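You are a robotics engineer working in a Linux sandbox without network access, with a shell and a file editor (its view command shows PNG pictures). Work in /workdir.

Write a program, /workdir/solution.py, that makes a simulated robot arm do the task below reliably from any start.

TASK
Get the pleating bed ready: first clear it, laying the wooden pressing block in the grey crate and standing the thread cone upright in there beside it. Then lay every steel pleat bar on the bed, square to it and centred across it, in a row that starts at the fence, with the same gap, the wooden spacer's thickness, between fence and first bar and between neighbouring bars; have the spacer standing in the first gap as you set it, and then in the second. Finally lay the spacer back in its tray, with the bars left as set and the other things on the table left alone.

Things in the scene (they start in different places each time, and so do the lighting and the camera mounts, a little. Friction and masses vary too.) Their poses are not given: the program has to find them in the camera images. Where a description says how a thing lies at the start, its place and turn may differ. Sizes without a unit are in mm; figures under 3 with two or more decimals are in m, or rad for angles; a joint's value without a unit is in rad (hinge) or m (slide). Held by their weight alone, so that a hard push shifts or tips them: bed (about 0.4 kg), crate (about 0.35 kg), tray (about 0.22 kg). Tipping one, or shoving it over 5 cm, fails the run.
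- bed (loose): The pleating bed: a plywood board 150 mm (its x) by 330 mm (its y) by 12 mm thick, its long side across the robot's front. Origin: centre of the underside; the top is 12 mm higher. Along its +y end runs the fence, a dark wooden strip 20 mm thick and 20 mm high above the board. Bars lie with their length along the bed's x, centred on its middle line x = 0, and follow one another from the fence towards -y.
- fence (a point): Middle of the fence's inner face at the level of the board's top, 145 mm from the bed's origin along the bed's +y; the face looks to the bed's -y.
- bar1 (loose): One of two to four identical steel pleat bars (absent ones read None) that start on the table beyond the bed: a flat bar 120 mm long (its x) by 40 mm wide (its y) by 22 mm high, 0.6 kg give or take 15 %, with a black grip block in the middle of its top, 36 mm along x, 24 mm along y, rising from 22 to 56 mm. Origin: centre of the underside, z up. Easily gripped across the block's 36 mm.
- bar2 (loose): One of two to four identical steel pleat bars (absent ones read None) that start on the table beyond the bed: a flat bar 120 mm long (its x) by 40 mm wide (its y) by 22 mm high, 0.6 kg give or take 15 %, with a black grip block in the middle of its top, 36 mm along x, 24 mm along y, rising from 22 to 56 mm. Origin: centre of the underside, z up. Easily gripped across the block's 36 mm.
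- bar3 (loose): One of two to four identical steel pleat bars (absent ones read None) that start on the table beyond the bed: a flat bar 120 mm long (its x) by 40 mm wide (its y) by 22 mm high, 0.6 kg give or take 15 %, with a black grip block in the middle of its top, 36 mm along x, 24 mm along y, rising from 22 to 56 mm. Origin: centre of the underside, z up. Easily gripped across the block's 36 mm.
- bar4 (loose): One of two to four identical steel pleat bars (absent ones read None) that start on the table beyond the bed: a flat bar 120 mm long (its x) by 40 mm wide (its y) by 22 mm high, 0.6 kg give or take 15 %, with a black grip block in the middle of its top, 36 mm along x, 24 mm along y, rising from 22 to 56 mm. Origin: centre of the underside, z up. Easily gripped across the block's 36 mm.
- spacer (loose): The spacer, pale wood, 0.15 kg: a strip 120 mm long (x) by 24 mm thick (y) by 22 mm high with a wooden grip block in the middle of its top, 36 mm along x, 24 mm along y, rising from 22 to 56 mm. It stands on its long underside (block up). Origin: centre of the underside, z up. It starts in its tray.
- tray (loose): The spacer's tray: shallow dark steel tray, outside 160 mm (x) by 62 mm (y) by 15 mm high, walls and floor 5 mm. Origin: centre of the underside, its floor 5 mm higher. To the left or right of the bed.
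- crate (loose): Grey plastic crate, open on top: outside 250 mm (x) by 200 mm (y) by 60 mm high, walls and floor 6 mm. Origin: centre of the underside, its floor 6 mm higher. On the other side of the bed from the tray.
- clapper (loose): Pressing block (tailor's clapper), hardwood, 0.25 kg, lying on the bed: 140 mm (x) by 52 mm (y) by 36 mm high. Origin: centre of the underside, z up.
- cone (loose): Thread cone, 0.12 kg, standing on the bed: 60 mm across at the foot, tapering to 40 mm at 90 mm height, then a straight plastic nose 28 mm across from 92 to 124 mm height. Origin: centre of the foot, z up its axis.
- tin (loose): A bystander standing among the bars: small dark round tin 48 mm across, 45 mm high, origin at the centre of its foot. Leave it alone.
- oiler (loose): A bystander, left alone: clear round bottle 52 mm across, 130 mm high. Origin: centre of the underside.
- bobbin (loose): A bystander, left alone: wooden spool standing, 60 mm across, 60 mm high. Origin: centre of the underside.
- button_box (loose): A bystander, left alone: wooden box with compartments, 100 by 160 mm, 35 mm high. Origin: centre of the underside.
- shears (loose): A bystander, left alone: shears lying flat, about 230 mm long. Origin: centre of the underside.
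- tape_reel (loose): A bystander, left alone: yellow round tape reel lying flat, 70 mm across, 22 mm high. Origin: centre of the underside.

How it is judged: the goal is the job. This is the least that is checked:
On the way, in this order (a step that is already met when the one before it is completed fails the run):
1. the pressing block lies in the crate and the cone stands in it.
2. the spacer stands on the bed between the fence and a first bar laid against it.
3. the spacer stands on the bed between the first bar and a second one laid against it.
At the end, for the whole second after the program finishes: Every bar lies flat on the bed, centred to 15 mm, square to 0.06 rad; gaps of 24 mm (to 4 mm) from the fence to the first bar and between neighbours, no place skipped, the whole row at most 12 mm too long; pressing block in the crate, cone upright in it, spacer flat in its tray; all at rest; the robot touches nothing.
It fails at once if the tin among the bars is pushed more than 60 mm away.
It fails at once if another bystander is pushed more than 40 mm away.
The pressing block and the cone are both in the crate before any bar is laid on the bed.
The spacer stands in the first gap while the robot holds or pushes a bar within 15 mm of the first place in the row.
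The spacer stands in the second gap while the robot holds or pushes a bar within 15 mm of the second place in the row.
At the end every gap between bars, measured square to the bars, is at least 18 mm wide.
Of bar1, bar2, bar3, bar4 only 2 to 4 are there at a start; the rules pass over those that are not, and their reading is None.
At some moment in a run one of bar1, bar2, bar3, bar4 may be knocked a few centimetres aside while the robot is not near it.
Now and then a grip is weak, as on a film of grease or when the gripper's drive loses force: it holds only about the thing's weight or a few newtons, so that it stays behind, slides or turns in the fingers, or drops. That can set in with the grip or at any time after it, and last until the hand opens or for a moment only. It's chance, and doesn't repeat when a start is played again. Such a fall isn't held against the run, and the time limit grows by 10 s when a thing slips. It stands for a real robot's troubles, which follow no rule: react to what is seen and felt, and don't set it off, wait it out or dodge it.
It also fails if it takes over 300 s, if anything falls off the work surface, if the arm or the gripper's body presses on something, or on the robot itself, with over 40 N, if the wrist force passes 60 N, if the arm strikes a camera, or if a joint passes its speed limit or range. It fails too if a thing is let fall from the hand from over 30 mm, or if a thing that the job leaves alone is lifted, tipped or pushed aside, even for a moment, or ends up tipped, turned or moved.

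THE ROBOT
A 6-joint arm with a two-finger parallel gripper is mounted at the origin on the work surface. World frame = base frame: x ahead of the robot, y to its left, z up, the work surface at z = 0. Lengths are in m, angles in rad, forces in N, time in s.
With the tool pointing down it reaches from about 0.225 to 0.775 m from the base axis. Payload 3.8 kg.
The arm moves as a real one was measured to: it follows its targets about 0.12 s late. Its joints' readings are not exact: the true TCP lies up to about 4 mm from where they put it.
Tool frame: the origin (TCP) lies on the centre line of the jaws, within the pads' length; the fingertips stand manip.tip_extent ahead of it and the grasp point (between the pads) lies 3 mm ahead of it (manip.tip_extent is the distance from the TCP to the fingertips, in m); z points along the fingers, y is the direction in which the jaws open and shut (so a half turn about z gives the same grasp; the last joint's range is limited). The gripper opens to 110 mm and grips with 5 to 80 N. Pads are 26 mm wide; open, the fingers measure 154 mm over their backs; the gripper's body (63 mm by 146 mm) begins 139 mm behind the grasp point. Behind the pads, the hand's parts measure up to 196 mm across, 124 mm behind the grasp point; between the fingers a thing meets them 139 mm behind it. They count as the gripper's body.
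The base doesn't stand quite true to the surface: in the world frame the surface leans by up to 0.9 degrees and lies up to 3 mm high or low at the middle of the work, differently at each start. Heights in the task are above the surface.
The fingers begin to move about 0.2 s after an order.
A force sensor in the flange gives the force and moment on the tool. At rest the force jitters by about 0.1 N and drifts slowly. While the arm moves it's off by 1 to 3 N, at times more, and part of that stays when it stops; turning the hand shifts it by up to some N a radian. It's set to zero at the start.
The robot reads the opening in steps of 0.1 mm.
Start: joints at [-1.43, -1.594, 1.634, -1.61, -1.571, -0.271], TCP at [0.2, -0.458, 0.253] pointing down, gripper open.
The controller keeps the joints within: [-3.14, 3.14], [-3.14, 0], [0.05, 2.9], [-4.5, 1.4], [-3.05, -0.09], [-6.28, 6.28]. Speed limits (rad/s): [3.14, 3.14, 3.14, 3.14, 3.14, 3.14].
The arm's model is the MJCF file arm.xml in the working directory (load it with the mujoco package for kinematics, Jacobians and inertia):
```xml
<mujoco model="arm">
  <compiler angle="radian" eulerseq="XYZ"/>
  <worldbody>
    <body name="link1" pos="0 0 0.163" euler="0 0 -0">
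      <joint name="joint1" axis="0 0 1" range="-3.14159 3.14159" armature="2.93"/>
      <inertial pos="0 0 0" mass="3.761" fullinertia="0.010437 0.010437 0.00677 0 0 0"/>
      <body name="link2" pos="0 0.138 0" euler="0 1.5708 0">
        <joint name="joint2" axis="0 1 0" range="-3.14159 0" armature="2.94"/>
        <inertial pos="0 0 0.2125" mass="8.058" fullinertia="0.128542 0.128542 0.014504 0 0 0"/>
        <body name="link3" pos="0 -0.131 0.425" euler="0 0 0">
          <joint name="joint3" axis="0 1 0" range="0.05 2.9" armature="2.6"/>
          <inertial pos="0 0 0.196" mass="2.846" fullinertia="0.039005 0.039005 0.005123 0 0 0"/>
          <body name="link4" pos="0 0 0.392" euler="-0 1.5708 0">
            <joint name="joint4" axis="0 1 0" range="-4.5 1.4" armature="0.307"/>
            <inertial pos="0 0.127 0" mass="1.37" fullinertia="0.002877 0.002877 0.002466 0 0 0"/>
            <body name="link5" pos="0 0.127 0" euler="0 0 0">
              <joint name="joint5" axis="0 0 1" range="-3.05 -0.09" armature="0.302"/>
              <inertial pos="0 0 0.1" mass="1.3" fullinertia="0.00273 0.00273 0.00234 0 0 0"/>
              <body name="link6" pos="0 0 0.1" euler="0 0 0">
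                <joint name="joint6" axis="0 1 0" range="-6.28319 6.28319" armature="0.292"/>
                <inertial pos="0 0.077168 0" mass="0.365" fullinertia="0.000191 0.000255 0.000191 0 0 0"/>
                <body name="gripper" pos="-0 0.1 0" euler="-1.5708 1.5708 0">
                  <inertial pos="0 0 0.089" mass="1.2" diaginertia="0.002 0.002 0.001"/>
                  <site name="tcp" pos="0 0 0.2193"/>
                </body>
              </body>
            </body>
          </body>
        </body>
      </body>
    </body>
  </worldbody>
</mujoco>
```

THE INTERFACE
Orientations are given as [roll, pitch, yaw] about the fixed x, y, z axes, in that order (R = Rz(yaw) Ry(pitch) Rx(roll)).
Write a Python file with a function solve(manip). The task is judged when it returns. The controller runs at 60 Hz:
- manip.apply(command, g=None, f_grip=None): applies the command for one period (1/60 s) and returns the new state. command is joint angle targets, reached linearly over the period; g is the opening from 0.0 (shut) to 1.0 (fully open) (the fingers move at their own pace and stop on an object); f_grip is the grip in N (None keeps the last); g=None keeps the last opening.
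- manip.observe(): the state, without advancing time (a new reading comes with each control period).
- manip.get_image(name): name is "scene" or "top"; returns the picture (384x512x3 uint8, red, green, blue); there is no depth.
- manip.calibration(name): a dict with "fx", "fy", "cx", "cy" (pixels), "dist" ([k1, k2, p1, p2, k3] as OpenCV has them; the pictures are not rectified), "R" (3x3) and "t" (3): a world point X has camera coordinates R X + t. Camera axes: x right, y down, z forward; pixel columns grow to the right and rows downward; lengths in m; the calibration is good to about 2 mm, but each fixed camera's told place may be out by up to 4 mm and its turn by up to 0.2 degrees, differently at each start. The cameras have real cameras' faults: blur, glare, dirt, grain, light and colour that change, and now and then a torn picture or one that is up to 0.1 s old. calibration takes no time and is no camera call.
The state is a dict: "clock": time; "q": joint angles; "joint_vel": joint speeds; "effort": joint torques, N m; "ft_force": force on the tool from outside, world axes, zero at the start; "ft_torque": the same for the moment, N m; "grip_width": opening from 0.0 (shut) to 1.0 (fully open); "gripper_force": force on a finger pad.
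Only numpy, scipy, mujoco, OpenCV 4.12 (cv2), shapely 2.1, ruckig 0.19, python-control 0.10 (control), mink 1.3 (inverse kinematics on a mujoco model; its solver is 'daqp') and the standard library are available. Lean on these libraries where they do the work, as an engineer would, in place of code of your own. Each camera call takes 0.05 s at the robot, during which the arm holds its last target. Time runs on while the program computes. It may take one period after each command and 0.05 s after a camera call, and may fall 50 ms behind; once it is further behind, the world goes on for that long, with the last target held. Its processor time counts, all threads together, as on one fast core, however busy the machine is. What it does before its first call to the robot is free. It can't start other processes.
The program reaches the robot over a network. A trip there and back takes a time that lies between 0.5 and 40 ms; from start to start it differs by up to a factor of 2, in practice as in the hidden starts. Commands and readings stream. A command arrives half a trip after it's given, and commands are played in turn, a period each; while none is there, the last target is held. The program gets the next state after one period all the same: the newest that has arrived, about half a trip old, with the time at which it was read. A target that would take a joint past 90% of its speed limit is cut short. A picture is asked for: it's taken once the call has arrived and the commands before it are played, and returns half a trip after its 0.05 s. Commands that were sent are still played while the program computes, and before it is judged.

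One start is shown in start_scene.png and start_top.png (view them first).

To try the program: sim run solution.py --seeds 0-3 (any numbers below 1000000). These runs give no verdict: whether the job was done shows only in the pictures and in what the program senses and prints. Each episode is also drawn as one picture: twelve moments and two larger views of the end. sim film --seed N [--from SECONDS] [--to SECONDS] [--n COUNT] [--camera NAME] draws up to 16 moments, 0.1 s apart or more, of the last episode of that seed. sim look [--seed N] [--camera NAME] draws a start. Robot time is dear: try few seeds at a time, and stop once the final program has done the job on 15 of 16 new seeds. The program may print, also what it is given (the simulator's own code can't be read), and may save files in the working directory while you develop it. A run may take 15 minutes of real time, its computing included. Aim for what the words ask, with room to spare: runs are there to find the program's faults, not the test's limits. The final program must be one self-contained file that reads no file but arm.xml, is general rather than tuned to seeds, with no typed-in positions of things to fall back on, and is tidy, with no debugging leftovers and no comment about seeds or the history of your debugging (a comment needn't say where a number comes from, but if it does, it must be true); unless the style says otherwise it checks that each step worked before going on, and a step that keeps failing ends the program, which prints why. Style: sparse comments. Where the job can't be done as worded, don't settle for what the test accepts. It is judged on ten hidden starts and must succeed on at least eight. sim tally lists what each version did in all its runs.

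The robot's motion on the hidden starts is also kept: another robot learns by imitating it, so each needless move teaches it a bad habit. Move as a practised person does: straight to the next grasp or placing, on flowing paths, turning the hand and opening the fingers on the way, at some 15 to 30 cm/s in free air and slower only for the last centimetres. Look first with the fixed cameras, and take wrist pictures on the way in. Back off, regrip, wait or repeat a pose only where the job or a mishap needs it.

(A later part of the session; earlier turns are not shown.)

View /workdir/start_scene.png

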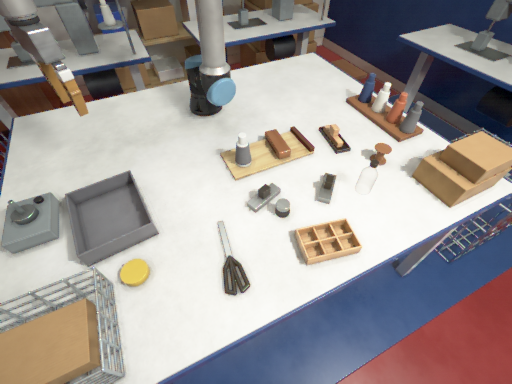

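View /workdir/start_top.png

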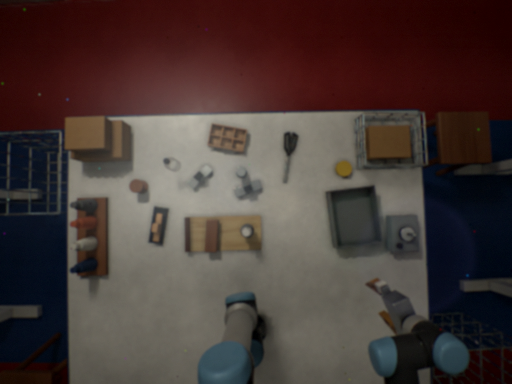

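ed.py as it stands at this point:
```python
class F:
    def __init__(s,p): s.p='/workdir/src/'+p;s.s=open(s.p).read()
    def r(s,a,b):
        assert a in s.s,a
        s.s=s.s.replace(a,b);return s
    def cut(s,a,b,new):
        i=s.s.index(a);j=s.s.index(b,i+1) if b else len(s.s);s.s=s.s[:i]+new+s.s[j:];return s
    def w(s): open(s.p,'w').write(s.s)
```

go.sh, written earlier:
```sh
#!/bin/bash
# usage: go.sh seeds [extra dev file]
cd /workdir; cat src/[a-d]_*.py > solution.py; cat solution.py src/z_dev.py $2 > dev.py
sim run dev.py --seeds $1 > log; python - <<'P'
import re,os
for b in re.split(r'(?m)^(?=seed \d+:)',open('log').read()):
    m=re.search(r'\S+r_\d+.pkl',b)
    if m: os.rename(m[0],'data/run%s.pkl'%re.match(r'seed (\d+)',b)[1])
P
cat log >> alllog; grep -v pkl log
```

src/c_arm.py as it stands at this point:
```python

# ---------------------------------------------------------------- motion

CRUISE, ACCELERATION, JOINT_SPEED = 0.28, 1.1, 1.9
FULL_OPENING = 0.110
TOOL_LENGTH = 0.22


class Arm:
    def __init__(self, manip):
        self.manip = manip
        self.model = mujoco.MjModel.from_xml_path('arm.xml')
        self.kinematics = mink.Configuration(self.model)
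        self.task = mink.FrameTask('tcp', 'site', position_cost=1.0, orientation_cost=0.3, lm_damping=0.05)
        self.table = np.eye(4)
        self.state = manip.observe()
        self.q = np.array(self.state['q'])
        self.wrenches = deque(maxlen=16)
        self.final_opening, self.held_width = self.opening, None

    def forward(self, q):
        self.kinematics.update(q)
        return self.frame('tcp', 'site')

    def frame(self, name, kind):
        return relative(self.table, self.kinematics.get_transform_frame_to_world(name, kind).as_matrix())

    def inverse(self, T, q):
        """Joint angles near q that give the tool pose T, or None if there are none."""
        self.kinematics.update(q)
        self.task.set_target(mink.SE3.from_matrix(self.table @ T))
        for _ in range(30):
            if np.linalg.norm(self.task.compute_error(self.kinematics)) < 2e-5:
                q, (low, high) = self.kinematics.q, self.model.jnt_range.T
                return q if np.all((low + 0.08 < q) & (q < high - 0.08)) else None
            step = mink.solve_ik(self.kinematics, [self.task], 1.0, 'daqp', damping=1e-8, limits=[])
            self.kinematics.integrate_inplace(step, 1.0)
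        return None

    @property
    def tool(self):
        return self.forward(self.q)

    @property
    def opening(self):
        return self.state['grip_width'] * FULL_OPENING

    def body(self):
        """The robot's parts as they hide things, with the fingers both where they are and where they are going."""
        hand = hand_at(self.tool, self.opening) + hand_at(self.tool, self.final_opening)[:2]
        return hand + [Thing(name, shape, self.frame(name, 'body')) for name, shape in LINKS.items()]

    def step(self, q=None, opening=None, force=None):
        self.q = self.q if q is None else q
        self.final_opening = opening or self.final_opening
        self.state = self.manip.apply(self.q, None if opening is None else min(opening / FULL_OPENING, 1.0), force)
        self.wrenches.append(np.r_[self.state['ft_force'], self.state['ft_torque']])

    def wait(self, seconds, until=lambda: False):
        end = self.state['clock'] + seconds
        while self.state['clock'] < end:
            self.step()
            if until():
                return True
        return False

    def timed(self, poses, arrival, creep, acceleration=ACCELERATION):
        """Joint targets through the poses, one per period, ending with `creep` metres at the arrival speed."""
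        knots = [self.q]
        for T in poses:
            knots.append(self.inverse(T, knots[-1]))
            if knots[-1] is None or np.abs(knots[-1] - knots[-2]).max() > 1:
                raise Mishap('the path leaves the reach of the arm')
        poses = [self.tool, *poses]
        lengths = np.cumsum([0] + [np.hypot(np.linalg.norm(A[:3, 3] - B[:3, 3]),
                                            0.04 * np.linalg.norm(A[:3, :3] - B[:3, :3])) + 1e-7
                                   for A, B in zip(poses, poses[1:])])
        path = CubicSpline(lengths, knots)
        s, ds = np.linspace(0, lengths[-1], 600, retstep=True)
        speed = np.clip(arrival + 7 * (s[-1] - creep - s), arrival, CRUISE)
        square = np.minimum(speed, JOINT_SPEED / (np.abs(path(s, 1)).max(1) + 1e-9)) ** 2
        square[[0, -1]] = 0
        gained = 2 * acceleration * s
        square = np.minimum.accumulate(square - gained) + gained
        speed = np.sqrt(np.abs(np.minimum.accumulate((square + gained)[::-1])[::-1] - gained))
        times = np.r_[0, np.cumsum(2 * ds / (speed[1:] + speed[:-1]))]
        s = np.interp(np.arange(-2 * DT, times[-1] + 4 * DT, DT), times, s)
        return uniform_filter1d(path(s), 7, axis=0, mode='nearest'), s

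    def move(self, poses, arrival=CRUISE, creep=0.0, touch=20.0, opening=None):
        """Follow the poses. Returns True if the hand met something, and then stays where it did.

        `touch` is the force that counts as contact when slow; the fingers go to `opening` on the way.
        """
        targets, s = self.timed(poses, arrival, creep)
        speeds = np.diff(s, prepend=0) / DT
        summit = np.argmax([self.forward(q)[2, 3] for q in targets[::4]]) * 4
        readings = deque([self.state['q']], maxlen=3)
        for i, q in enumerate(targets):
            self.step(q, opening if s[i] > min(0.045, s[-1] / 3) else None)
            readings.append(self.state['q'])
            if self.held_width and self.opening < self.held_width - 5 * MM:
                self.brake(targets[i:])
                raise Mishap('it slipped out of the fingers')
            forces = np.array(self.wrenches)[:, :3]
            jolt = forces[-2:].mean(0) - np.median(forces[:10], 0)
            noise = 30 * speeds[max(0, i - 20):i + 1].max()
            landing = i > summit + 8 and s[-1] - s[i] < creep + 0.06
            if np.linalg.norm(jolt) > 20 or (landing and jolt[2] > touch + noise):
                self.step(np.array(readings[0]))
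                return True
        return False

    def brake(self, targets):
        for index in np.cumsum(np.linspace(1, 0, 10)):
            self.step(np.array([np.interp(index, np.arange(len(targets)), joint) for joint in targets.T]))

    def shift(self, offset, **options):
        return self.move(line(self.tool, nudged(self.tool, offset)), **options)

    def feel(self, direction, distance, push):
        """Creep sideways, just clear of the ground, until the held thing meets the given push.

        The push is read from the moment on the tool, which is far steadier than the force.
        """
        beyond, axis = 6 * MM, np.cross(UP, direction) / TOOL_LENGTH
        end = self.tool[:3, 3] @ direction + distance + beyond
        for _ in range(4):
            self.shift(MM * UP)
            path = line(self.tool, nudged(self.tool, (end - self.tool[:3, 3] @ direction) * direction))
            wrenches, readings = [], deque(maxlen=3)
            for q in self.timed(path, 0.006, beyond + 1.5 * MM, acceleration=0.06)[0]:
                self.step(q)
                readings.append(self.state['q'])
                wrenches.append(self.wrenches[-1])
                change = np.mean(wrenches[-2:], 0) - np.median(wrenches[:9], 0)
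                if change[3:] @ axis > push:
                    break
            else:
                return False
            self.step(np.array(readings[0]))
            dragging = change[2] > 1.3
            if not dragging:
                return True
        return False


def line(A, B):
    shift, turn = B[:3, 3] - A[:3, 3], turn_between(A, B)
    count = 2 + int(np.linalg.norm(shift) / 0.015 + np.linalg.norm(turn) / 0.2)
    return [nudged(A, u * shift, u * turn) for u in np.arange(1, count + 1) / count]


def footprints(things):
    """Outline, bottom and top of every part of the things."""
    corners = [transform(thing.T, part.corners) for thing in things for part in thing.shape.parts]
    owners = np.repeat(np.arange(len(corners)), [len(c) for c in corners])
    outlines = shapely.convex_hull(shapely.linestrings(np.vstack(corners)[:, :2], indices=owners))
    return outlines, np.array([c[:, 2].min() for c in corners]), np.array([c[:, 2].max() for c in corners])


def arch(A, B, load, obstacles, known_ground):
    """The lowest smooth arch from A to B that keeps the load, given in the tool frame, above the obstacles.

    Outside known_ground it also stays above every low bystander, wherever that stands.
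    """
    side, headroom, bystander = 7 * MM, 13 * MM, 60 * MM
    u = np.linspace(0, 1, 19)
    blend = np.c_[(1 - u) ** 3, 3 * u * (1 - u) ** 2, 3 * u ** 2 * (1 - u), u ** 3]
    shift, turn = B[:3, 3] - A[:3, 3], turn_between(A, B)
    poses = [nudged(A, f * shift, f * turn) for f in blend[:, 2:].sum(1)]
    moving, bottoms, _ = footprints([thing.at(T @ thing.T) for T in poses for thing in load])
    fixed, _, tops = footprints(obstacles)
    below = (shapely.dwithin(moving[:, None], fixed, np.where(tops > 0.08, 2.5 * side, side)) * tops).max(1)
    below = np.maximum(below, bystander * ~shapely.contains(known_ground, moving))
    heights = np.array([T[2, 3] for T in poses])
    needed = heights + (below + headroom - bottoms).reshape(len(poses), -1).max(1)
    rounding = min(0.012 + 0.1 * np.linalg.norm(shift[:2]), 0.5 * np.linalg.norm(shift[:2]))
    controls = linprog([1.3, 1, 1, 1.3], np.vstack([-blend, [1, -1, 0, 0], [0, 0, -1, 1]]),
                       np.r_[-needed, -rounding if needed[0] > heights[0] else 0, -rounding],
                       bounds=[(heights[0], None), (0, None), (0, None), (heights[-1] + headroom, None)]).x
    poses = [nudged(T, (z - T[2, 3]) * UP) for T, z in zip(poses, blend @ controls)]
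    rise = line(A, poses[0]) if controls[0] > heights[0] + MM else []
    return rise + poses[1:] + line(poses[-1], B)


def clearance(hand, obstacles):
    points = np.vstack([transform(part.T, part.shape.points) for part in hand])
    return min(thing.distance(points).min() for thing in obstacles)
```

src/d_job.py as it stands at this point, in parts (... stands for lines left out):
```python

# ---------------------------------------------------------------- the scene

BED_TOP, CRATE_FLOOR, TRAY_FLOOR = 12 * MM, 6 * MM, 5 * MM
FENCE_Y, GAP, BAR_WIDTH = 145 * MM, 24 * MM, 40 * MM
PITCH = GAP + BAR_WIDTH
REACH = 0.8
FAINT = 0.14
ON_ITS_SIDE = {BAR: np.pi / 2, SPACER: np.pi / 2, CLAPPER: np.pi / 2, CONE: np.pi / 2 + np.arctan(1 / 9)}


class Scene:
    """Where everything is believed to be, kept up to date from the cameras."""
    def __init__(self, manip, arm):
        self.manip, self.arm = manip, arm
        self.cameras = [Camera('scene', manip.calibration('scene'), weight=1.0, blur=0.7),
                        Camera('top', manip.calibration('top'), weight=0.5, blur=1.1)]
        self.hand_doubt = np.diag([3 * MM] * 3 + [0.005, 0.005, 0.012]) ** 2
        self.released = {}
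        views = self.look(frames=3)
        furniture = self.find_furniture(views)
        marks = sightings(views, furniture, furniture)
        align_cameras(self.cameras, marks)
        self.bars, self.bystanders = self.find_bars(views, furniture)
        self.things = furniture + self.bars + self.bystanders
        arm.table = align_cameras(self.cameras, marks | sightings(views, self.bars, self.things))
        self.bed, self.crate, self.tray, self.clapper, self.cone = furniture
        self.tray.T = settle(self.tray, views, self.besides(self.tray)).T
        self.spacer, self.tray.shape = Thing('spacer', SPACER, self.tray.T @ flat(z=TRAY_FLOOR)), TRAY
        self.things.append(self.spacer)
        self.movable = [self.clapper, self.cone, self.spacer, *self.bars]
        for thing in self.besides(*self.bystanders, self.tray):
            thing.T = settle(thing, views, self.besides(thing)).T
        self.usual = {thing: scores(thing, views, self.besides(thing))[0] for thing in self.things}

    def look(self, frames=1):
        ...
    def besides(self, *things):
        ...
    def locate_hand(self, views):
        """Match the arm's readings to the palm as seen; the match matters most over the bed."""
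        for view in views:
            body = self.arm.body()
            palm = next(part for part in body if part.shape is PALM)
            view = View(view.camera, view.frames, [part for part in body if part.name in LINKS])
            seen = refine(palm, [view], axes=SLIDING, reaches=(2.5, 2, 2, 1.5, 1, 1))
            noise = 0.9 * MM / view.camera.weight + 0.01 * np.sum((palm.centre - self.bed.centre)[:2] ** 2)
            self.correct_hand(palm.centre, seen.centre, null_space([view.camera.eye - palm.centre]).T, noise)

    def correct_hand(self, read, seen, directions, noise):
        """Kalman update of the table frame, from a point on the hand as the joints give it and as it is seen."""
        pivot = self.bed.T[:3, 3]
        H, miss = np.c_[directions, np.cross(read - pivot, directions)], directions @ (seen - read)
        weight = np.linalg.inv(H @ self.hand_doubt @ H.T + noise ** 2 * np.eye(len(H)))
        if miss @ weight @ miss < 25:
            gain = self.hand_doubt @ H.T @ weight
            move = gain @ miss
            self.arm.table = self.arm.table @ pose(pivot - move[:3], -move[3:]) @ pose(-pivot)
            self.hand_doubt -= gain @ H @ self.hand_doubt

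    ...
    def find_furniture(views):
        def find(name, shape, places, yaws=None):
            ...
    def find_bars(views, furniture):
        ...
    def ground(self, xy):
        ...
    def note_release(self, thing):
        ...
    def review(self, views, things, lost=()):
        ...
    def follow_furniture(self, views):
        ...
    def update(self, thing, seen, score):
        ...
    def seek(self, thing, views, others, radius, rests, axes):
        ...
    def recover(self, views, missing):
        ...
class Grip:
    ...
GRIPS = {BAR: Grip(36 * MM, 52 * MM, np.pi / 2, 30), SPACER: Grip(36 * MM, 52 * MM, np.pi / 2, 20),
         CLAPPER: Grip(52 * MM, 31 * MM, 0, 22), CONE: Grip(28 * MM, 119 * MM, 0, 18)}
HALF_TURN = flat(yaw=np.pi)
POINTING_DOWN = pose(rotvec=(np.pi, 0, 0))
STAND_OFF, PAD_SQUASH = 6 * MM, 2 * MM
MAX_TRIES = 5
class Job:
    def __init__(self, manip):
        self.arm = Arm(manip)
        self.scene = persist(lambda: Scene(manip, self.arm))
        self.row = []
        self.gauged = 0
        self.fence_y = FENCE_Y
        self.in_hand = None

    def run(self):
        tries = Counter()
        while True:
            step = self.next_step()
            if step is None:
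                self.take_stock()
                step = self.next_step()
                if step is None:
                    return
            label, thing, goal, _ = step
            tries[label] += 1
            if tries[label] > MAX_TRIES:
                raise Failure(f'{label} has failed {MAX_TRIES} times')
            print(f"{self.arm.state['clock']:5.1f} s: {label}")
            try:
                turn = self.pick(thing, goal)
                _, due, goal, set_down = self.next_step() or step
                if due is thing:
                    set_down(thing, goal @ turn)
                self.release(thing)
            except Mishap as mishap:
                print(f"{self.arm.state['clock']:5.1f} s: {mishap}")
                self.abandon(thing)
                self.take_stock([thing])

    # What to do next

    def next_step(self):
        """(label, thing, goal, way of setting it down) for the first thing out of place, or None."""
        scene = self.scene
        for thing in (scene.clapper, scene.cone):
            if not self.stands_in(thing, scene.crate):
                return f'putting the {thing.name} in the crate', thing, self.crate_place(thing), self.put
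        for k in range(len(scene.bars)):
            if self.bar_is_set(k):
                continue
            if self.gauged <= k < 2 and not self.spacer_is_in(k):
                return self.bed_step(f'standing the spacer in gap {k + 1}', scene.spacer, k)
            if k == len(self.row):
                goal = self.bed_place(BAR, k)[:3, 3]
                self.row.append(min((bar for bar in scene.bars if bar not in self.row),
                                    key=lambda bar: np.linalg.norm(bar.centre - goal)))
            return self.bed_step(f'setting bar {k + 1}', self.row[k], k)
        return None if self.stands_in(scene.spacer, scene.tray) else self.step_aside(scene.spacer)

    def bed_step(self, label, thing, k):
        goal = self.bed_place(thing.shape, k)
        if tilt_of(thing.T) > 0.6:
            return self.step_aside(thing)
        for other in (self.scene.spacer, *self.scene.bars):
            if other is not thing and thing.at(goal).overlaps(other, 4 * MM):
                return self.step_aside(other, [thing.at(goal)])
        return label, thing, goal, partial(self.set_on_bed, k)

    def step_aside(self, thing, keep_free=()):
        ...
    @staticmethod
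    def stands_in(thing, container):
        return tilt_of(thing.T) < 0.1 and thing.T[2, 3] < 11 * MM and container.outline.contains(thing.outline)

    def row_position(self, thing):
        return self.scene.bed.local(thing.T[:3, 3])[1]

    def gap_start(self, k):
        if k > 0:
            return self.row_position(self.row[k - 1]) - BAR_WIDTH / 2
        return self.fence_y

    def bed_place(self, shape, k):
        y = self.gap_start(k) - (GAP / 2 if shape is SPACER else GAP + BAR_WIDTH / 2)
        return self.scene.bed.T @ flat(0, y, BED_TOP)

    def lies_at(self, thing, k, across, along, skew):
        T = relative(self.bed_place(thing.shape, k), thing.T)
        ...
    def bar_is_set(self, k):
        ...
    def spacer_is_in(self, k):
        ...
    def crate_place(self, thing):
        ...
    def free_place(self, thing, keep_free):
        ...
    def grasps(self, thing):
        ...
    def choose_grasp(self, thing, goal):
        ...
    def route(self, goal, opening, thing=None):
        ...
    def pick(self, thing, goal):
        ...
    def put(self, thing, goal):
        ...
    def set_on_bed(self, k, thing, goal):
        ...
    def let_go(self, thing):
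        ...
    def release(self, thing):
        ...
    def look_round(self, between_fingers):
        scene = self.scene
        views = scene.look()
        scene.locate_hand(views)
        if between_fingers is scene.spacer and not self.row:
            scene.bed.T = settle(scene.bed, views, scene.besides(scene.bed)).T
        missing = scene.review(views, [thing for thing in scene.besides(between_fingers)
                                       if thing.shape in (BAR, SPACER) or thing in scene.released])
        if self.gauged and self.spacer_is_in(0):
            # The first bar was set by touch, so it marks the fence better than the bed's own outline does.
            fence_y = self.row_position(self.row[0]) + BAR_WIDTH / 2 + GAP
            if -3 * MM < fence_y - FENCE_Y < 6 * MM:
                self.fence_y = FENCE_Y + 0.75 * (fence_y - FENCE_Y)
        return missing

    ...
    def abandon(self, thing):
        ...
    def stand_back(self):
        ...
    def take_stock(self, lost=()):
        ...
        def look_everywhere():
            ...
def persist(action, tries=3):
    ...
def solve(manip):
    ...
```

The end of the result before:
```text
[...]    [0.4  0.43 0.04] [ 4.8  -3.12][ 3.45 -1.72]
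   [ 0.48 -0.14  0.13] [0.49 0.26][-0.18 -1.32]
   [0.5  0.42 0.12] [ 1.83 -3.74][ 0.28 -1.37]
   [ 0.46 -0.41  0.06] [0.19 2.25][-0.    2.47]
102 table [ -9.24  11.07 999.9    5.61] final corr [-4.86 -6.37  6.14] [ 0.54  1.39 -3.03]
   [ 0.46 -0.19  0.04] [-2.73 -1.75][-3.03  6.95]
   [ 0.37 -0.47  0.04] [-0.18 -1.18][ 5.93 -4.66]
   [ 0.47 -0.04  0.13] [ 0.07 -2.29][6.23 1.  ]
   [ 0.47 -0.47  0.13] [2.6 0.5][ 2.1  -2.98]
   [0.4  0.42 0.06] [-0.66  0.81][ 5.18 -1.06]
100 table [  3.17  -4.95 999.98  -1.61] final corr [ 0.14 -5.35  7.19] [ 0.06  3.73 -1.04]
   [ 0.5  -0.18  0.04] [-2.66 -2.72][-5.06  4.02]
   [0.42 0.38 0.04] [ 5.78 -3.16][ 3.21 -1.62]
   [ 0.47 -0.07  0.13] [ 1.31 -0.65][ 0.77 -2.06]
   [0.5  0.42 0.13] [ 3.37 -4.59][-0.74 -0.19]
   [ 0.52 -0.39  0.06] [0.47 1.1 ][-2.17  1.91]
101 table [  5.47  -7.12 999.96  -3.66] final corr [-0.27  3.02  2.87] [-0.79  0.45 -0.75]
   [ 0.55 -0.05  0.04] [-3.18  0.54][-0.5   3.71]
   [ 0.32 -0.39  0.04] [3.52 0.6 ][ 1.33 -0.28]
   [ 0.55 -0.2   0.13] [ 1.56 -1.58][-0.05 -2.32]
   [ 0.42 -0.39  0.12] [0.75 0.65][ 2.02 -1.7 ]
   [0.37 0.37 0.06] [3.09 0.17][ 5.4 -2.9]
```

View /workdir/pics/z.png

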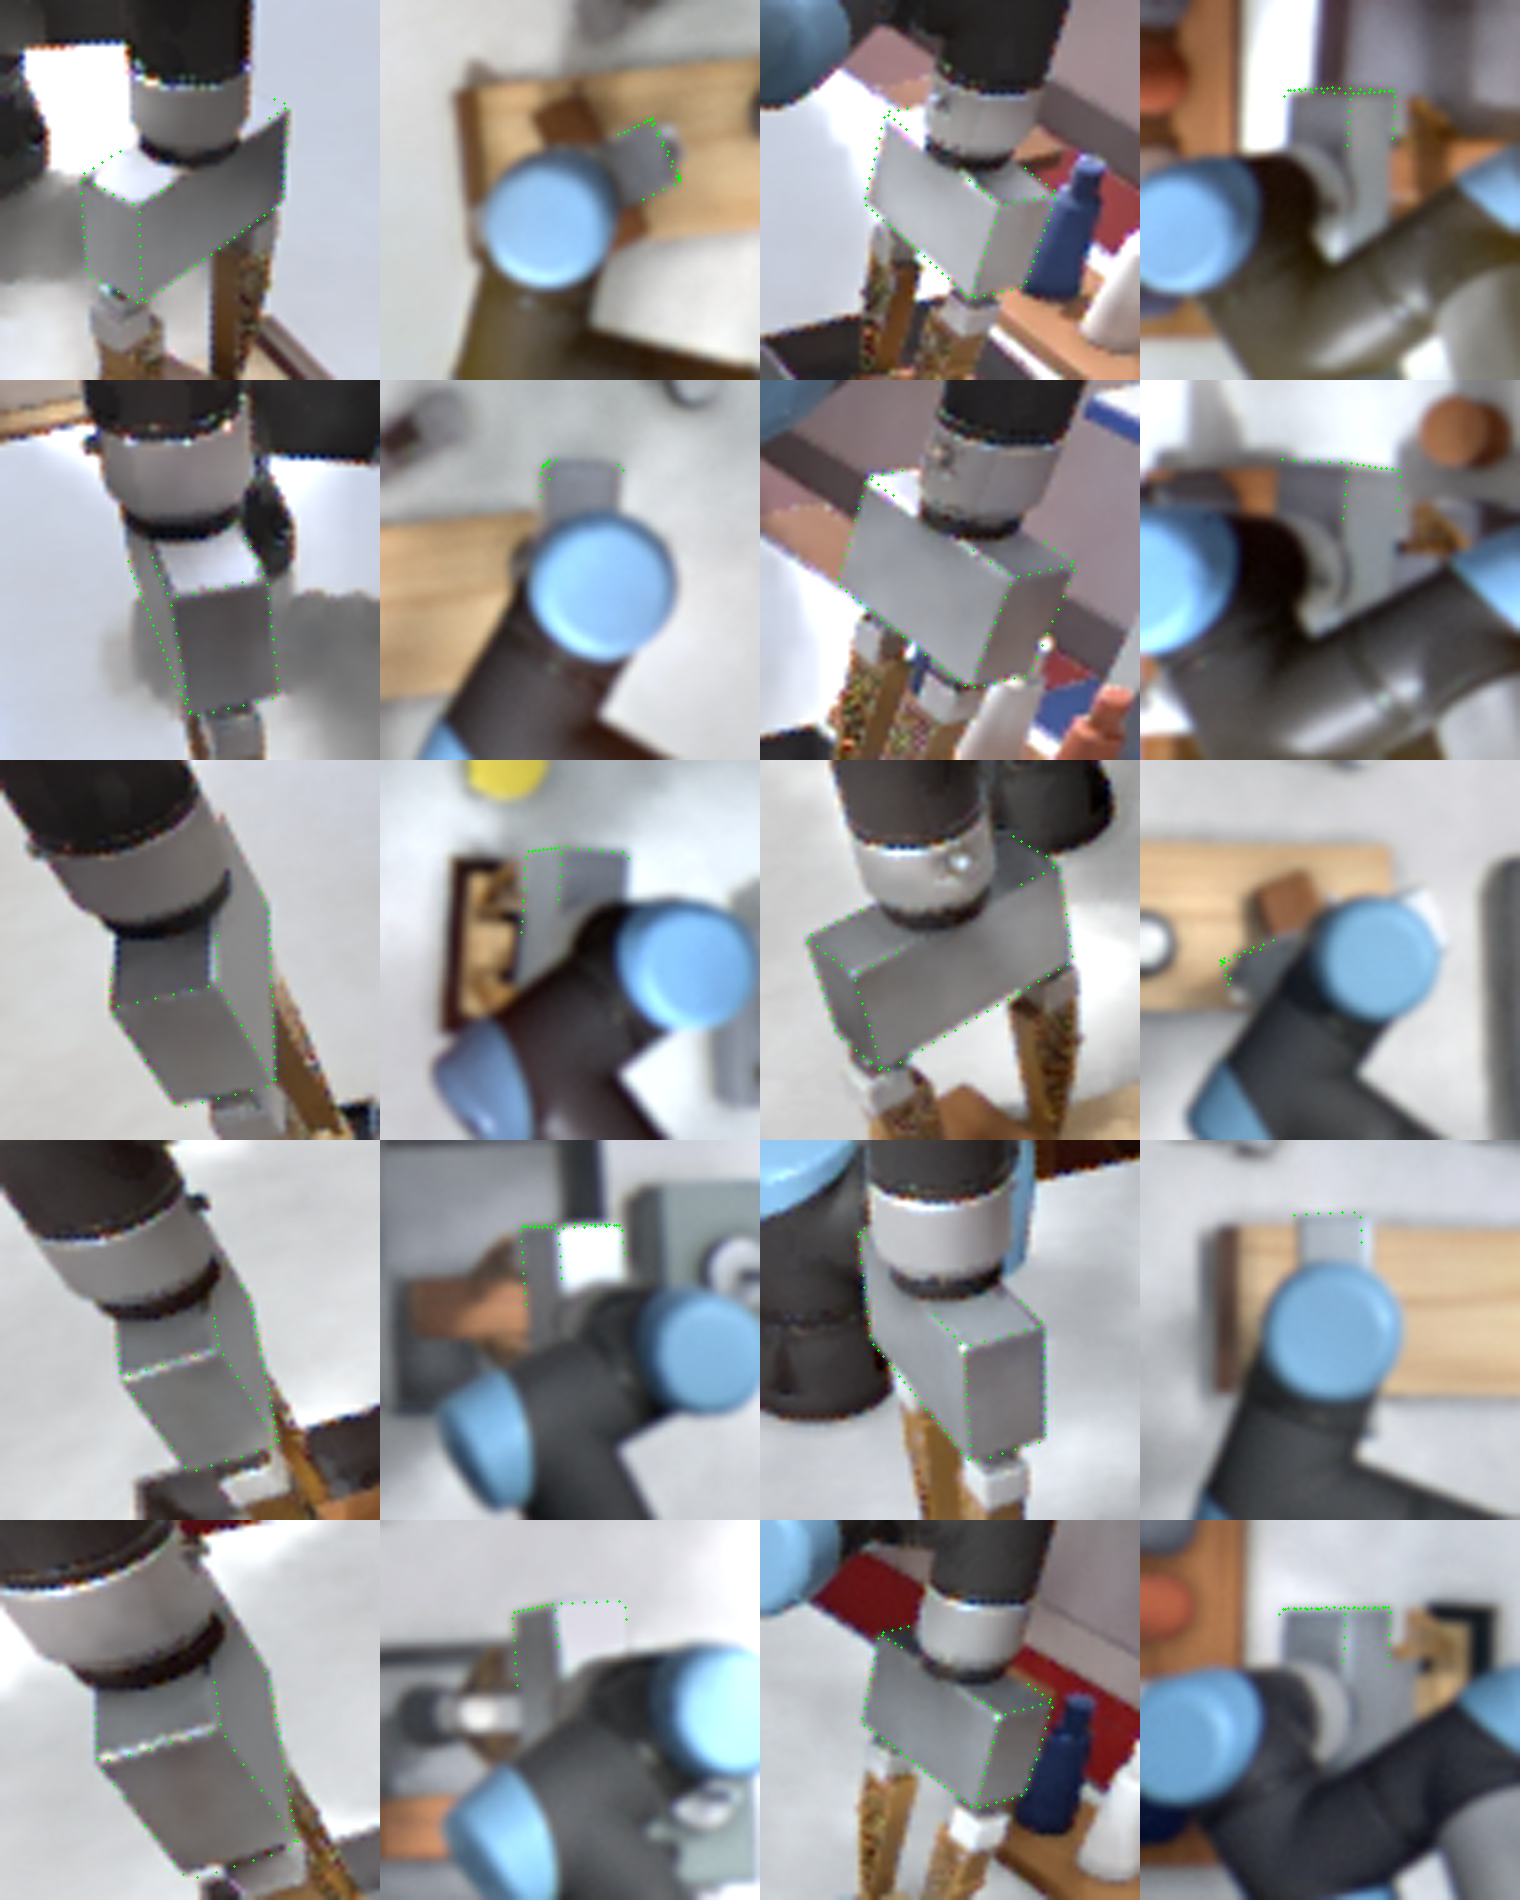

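```bash
cd /workdir; python - <<'E'
from ed import F
f=F('c_arm.py')
f.r("        self.table = np.eye(4)\n","        self.table, self.stretch = np.eye(4), 0.0\n")
f.r("        return relative(self.table, self.kinematics.get_transform_frame_to_world(name, kind).as_matrix())\n","        T = relative(self.table, self.kinematics.get_transform_frame_to_world(name, kind).as_matrix())\n        return flat(*T[:2, 3] * self.stretch) @ T\n")
f.r("from_matrix(self.table @ T))","from_matrix(self.table @ unstretch @ T))").r("        self.kinematics.update(q)\n        self.task","        unstretch = flat(*T[:2, 3] * -self.stretch / (1 + self.stretch))\n        self.kinematics.update(q)\n        self.task")
f.r("beyond, axis = 6 * MM","beyond, axis = 9 * MM").w()
f=F('d_job.py')
f.r("0.005, 0.012]","0.005, 0.012, 0.005]")
f.r("        H, miss = np.c_[directions, np.cross(read - pivot, directions)], directions @ (seen - read)\n","        H = np.c_[directions, np.cross(read - pivot, directions), directions[:, :2] @ read[:2]]\n        miss = directions @ (seen - read)\n")
f.r("-move[3:]) @ pose(-pivot)\n","-move[3:6]) @ pose(-pivot)\n            self.arm.stretch += move[6]\n")
f.r("Kalman update of the table frame, from a point on the hand as the joints give it and as it is seen.","Kalman update of the arm's shift, turn and stretch, from a point on the hand as read and as seen.")
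f.r("        for view in views:\n            body =","        fingers_stick_out = self.arm.opening > 0.058\n        for view in views[:1] if fingers_stick_out else views:\n            body =")
f.cut("    def next_step","    def bed_step",'''    def next_step(self, held=None):
        """(label, thing, goal, way of setting it down) for the first thing out of place, or None."""
        scene = self.scene
        for thing in (scene.clapper, scene.cone):
            if not self.stands_in(thing, scene.crate):
                return f'putting the {thing.name} in the crate', thing, self.crate_place(thing), self.put
        unset = []
        for k in range(len(scene.bars)):
            if not self.bar_is_set(k):
                unset.append(k)
            elif not unset:
                self.gap_starts[k + 1] = self.row_position(self.row[k]) - BAR_WIDTH / 2
        if not unset:
            return None if self.stands_in(scene.spacer, scene.tray) else self.step_aside(scene.spacer)
        k = self.row.index(held) if held in self.row[2:] else unset[0]
        if self.gauged <= k < 2 and not self.spacer_is_in(k):
            return self.bed_step(f'standing the spacer in gap {k + 1}', scene.spacer, k)
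        if k == len(self.row):
            goal = self.bed_place(BAR, k)[:3, 3]
            self.row.append(min((bar for bar in scene.bars if bar not in self.row),
                                key=lambda bar: np.linalg.norm(bar.centre - goal)))
        return self.bed_step(f'setting bar {k + 1}', self.row[k], k)

''')
f.cut("    def gap_start","    def bed_place","").r("self.gap_start(k)","self.gap_starts[k]").r("        self.fence_y = FENCE_Y\n","        self.gap_starts = {0: FENCE_Y}\n").r("self.fence_y =","self.gap_starts[0] =").r("self.next_step() or step","self.next_step(thing) or step").r("PITCH = GAP + BAR_WIDTH\n","")
f.w();F('z_dev.py').r("j.fence_y","j.gap_starts[0]").w()
E
cat > inj.py <<'E'

_rng=np.random.default_rng(_tm.time_ns());_mv=Arm.move;_n=[0]
_plan=set(PLAN)
_done=set()
def _m(self,poses,**k):
    j=_L['job']
    if self.held_width and k.get('touch')==1.8:
        name=_cur[0].name
        if name in _plan and name not in _done:
            _done.add(name);tg,s=self.timed(poses,k['arrival'],k['creep']);f=_rng.uniform(.35,.75);at=np.searchsorted(s,f*s[-1])-6;c=[0];st=self.step
            print('      INJECT drop',name,'%.2f'%f)
            def step(q=None,opening=None,force=None):
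                c[0]+=1
                st(q,self.held_width+.008 if c[0]==at else 1e-6 if c[0]==at+9 else opening,force)
            self.step=step
            try:return _mv(self,poses,**k)
            finally: del self.step
    return _mv(self,poses,**k)
Arm.move=_m
_cur=[None];_wrap(Job,'pick',lambda s,r,t,g:_cur.__setitem__(0,t))
E
(echo "PLAN=['cone','spacer']"; cat inj.py) > /tmp/i1.py; (echo "PLAN=['pressing block','bar']"; cat inj.py) > /tmp/i2.py; ./go.sh 104-105 /tmp/i1.py;  ./go.sh 106-107 /tmp/i2.py
```

```text
seed 104: stopped at 20.87 s: the arm or the gripper's body pressed on something with over 40 N (20.87 s, 7.22 s of it while the program computed)
  peaks (forces smoothed over 0.04 s; joint_speed as a share of its limit): {'wrist_N': 42.1, 'joint_speed': 0.61}
  printed:
      0.0 s: putting the pressing block in the crate
          hand [-1.04 -1.6   0.09]
          touch dz 2.9
      8.8 s: putting the cone in the crate
          pres3[1.3 1.7 0.7]
          INJECT drop cone 0.36
     12.9 s: it slipped out of the fingers
          seek cone 0.09 now 0.00 found 0.15 [ 48.68  71.82 -89.37] tilt 0.00
          bar6[ 3.4 -0.  -6.3] MISSING cone
          seek cone 0.09 now 0.00 found 0.10 [-68.02 -52.69 -95.37] tilt 0.00
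          MISSING cone
          seek cone 0.12 now 0.00 found 0.29 [   7.2    62.91 -132.76] tilt 1.68
          seek cone 0.1 now 0.00 found 0.32 [ -52.96  -38.74 -119.28] tilt 2.12
          seek cone 0.35 now 0.00 found 0.32 [-187.91   -2.88 -137.31] tilt 1.77
     15.6 s: putting the cone in the crate
     20.8 s: the hand met something on its way to the cone
seed 105: ran (50.07 s, 24.02 s of it while the program computed)
  peaks (forces smoothed over 0.04 s; joint_speed as a share of its limit): {'wrist_N': 8.63, 'joint_speed': 0.62}
  printed:
      0.0 s: putting the pressing block in the crate
      9.6 s: putting the cone in the crate
          pres3[ 1.5 -2.7 -0.1]
          INJECT drop cone 0.49
     14.1 s: it slipped out of the fingers
          seek cone 0.09 now 0.04 found 0.21 [ 48.94 -24.77 -90.84] tilt 0.00
          MISSING cone
          seek cone 0.09 now 0.05 found 0.14 [-40.13  59.22 -96.84] tilt 0.00
          MISSING cone
          seek cone 0.12 now 0.05 found 0.36 [ -86.06   46.31 -135.67] tilt 1.70
          seek cone 0.1 now 0.05 found 0.41 [ -84.59   49.25 -137.6 ] tilt 1.74
          seek cone 0.35 now 0.05 found 0.41 [ -84.67   49.6  -138.06] tilt 1.73
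     17.2 s: putting the cone in the crate
     27.6 s: the cone did not come to stand
          seek cone 0.09 now 0.00 found 0.26 [39.41 30.67 11.  ] tilt 0.00
          MISSING cone
          seek cone 0.09 now 0.00 found 0.18 [ 95.16 -42.58   5.  ] tilt 0.00
          seek pressing block 0.09 now 0.00 found 0.05 [73.36 -0.67  0.  ] tilt 0.00
          seek bar 0.09 now 0.09 found 0.37 [-40.1   15.14   0.  ] tilt 0.00
          crat1[-9.6 49.8 23.1] bar7[-40.5  18.4   1.2] MISSING cone MISSING pressing block
          seek cone 0.12 now 0.00 found 0.45 [ -5.05   0.94 -33.68] tilt 1.75
          seek pressing block 0.12 now 0.00 found 0.06 [ 83.6  -37.48   8.55] tilt 1.39
          seek pressing block 0.1 now 0.00 found 0.05 [  24.66 -104.1     5.66] tilt 0.78
          seek pressing block 0.35 now 0.00 found 0.16 [213.39 -77.61  -4.44] tilt 1.47
          seek cone 0.09 now 0.45 found 0.16 [ 65.04 -57.62  39.58] tilt 0.00
          seek pressing block 0.09 now 0.00 found 0.05 [73.32 -0.89  0.  ] tilt 0.00
          crat1[29.7 13.4 14.3] MISSING cone MISSING pressing block
          seek cone 0.12 now 0.43 found 0.43 [-0.21 -1.01  0.24] tilt 1.74
          seek pressing block 0.12 now 0.00 found 0.06 [  17.75 -122.4     2.99] tilt 1.70
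          seek pressing block 0.1 now 0.00 found 0.05 [ 85.29 -37.46  11.8 ] tilt 1.74
          seek pressing block 0.35 now 0.00 found 0.17 [214.43 -75.1   -1.58] tilt 1.47
          seek cone 0.09 now 0.43 found 0.17 [ 64.64 -57.52  38.86] tilt 0.00
          seek pressing block 0.09 now 0.00 found 0.04 [72.87 -0.74  0.  ] tilt 0.00
          MISSING cone MISSING pressing block
          seek cone 0.12 now 0.43 found 0.43 [-0.17 -0.21 -0.23] tilt 1.74
          seek pressing block 0.12 now 0.00 found 0.06 [  17.79 -122.24    3.84] tilt 1.68
          seek pressing block 0.1 now 0.00 found 0.05 [  19.49 -101.93    1.5 ] tilt 0.78
          seek pressing block 0.35 now 0.00 found 0.16 [213.45 -76.69  -3.92] tilt 1.47
    Stopped: the pressing block can't be found.
      fence 145.0
      END scene gaps [] x [] yaw% [] bed [-0.57  1.03] -0.001
      END top gaps [] x [] yaw% [] bed [ 2.44 -0.16] 0.006
seed 104 drawn, picture: /workdir/pics/film_74_104.png
seed 105 drawn, picture: /workdir/pics/film_74_105.png
2 run
seed 106: ran (81.11 s, 12.4 s of it while the program computed)
  peaks (forces smoothed over 0.04 s; joint_speed as a share of its limit): {'wrist_N': 20.0, 'joint_speed': 0.6}
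  printed:
      0.0 s: putting the pressing block in the crate
          hand [-2.51 -2.07  1.1 ]
          INJECT drop pressing block 0.61
      7.0 s: it slipped out of the fingers
          seek pressing block 0.09 now 0.01 found 0.29 [ -10.41  -84.38 -112.83] tilt 0.00
          MISSING pressing block
          seek pressing block 0.09 now 0.03 found 0.29 [   7.02  -68.79 -112.83] tilt 0.00
          MISSING pressing block
          seek pressing block 0.12 now 0.03 found 0.29 [ -16.73  -79.64 -117.66] tilt 0.05
          seek pressing block 0.1 now 0.03 found 0.46 [  7.37 -79.14 -75.33] tilt 1.73
      9.9 s: putting the pressing block in the crate
     14.2 s: the hand met something on its way to the pressing block
          seek pressing block 0.09 now 0.12 found 0.59 [-10.75  -7.81 -37.66] tilt 0.00
          bed0[  1.  -18.    5.2] crat1[-3.  33.5 -3.5] pres3[ 6.7 -6.6  1.1] cone4[ -0.6 -11.3  -0. ]
     14.8 s: putting the pressing block in the crate
          hand [ 1.63 -0.41  0.08]
     20.0 s: putting the cone in the crate
          pres3[ 6.3 -2.1  0.2]
     25.4 s: standing the spacer in gap 1
          felt True 7.9
     33.8 s: setting bar 1
          INJECT drop bar 0.53
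     37.0 s: it slipped out of the fingers
          seek bar 0.09 now 0.00 found 0.31 [ 82.04  -2.65 -57.93] tilt 0.00
          spac11[ 2.1  0.5 -0.2] MISSING bar
          seek bar 0.09 now 0.00 found 0.33 [ 82.68  -2.85 -57.93] tilt 0.00
          MISSING bar
          seek bar 0.12 now 0.00 found 0.38 [ 84.75  -6.64 -48.92] tilt 0.16
          seek bar 0.1 now 0.00 found 0.38 [ 85.87  -7.9  -45.95] tilt 0.13
          seek bar 0.35 now 0.00 found 0.38 [ 84.75  -6.64 -48.92] tilt 0.16
     40.0 s: setting bar 1
          felt True 8.8
          seek bar 0.09 now 0.00 found 0.34 [51.25 21.    0.  ] tilt 0.00
          bar6[52.3 22.   0.1]
     51.4 s: standing the spacer in gap 2
          bar8[-0.6  2.4  0.5]
          felt True 4.6
     55.3 s: setting bar 2
     57.8 s: it slipped out of the fingers
          seek bar 0.09 now 0.00 found 0.42 [  2.13  -3.39 -78.33] tilt 0.00
          bar7[ 2.7 -4.   0.7]
     58.5 s: setting bar 2
          felt True 5.9
     63.6 s: setting bar 3
     68.3 s: setting bar 4
     73.4 s: laying the spacer in its tray
    The pleating bed is ready.
      fence 146.8
      END scene gaps [21.79 24.17 23.58 23.22] x [-1.2  -1.37 -0.47 -0.45] yaw% [-0.75 -0.77 -0.53  1.23] bed [-0.08 -0.39] -0.003
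      END top gaps [22.21 23.64 23.23 23.85] x [-2.63 -1.88 -0.62 -0.82] yaw% [ 0.56 -0.8  -1.59 -0.39] bed [1.5 1.3] -0.004
seed 107: ran (62.73 s, 6.38 s of it while the program computed)
  peaks (forces smoothed over 0.04 s; joint_speed as a share of its limit): {'wrist_N': 18.65, 'joint_speed': 0.6}
  printed:
      0.0 s: putting the pressing block in the crate
          hand [-0.35 -3.85 -2.12]
          INJECT drop pressing block 0.69
      8.8 s: it slipped out of the fingers
          seek pressing block 0.09 now 0.05 found 0.35 [ 34.55  25.31 -56.7 ] tilt 0.00
          MISSING pressing block
          seek pressing block 0.09 now 0.06 found 0.39 [ 36.5  24.8 -56.7] tilt 0.00
          tray2[-5.4  0.8  1.5] MISSING pressing block
          seek pressing block 0.12 now 0.06 found 0.43 [ 37.7   26.17 -52.58] tilt 0.06
     12.3 s: putting the pressing block in the crate
          touch dz -3.2
     17.5 s: putting the cone in the crate
          pres3[ 1.1  2.6 -0.9]
     22.1 s: standing the spacer in gap 1
          felt True 5.2
     29.3 s: setting bar 1
          spac9[ 2.2  0.5 -0.2]
          INJECT drop bar 0.69
     32.5 s: it slipped out of the fingers
          seek bar 0.09 now 0.00 found 0.49 [-43.16 -22.09 -10.19] tilt 0.00
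          bar5[-42.2 -21.8  22.4]
     33.8 s: setting bar 1
          felt True 5.9
     38.4 s: standing the spacer in gap 2
          felt True 5.6
     42.5 s: setting bar 2
          seek spacer 0.09 now 0.20 found 0.14 [74.8  25.44  0.  ] tilt 0.00
          felt True 6.6
     48.2 s: laying the spacer in its tray
     50.0 s: it slipped out of the fingers
          seek spacer 0.09 now 0.00 found 0.32 [  4.56 -15.21 -77.05] tilt 0.00
          seek bar 0.09 now 0.32 found 0.35 [-1.94  2.17 -0.  ] tilt 0.00
          bar5[-0.9  1.  -1. ] spac9[  4.7 -15.4  -0.6]
     50.7 s: laying the spacer in its tray
          seek bar 0.09 now 0.01 found 0.44 [19.61 27.19  0.  ] tilt 0.00
          bar6[20.9 27.2  2.1]
     55.9 s: setting bar 2
          spac9[ 0.5 -1.7  0.1]
    The pleating bed is ready.
      fence 144.5
      END scene gaps [21.66 25.8 ] x [ 1.21 -0.29] yaw% [ 1.54 -0.52] bed [-0.65 -0.05] 0.001
      END top gaps [22.85 24.9 ] x [-0.36 -2.45] yaw% [-0.56 -1.34] bed [1.88 0.22] 0.012
seed 106 drawn, picture: /workdir/pics/film_76_106.png
seed 107 drawn, picture: /workdir/pics/film_76_107.png
2 run
```

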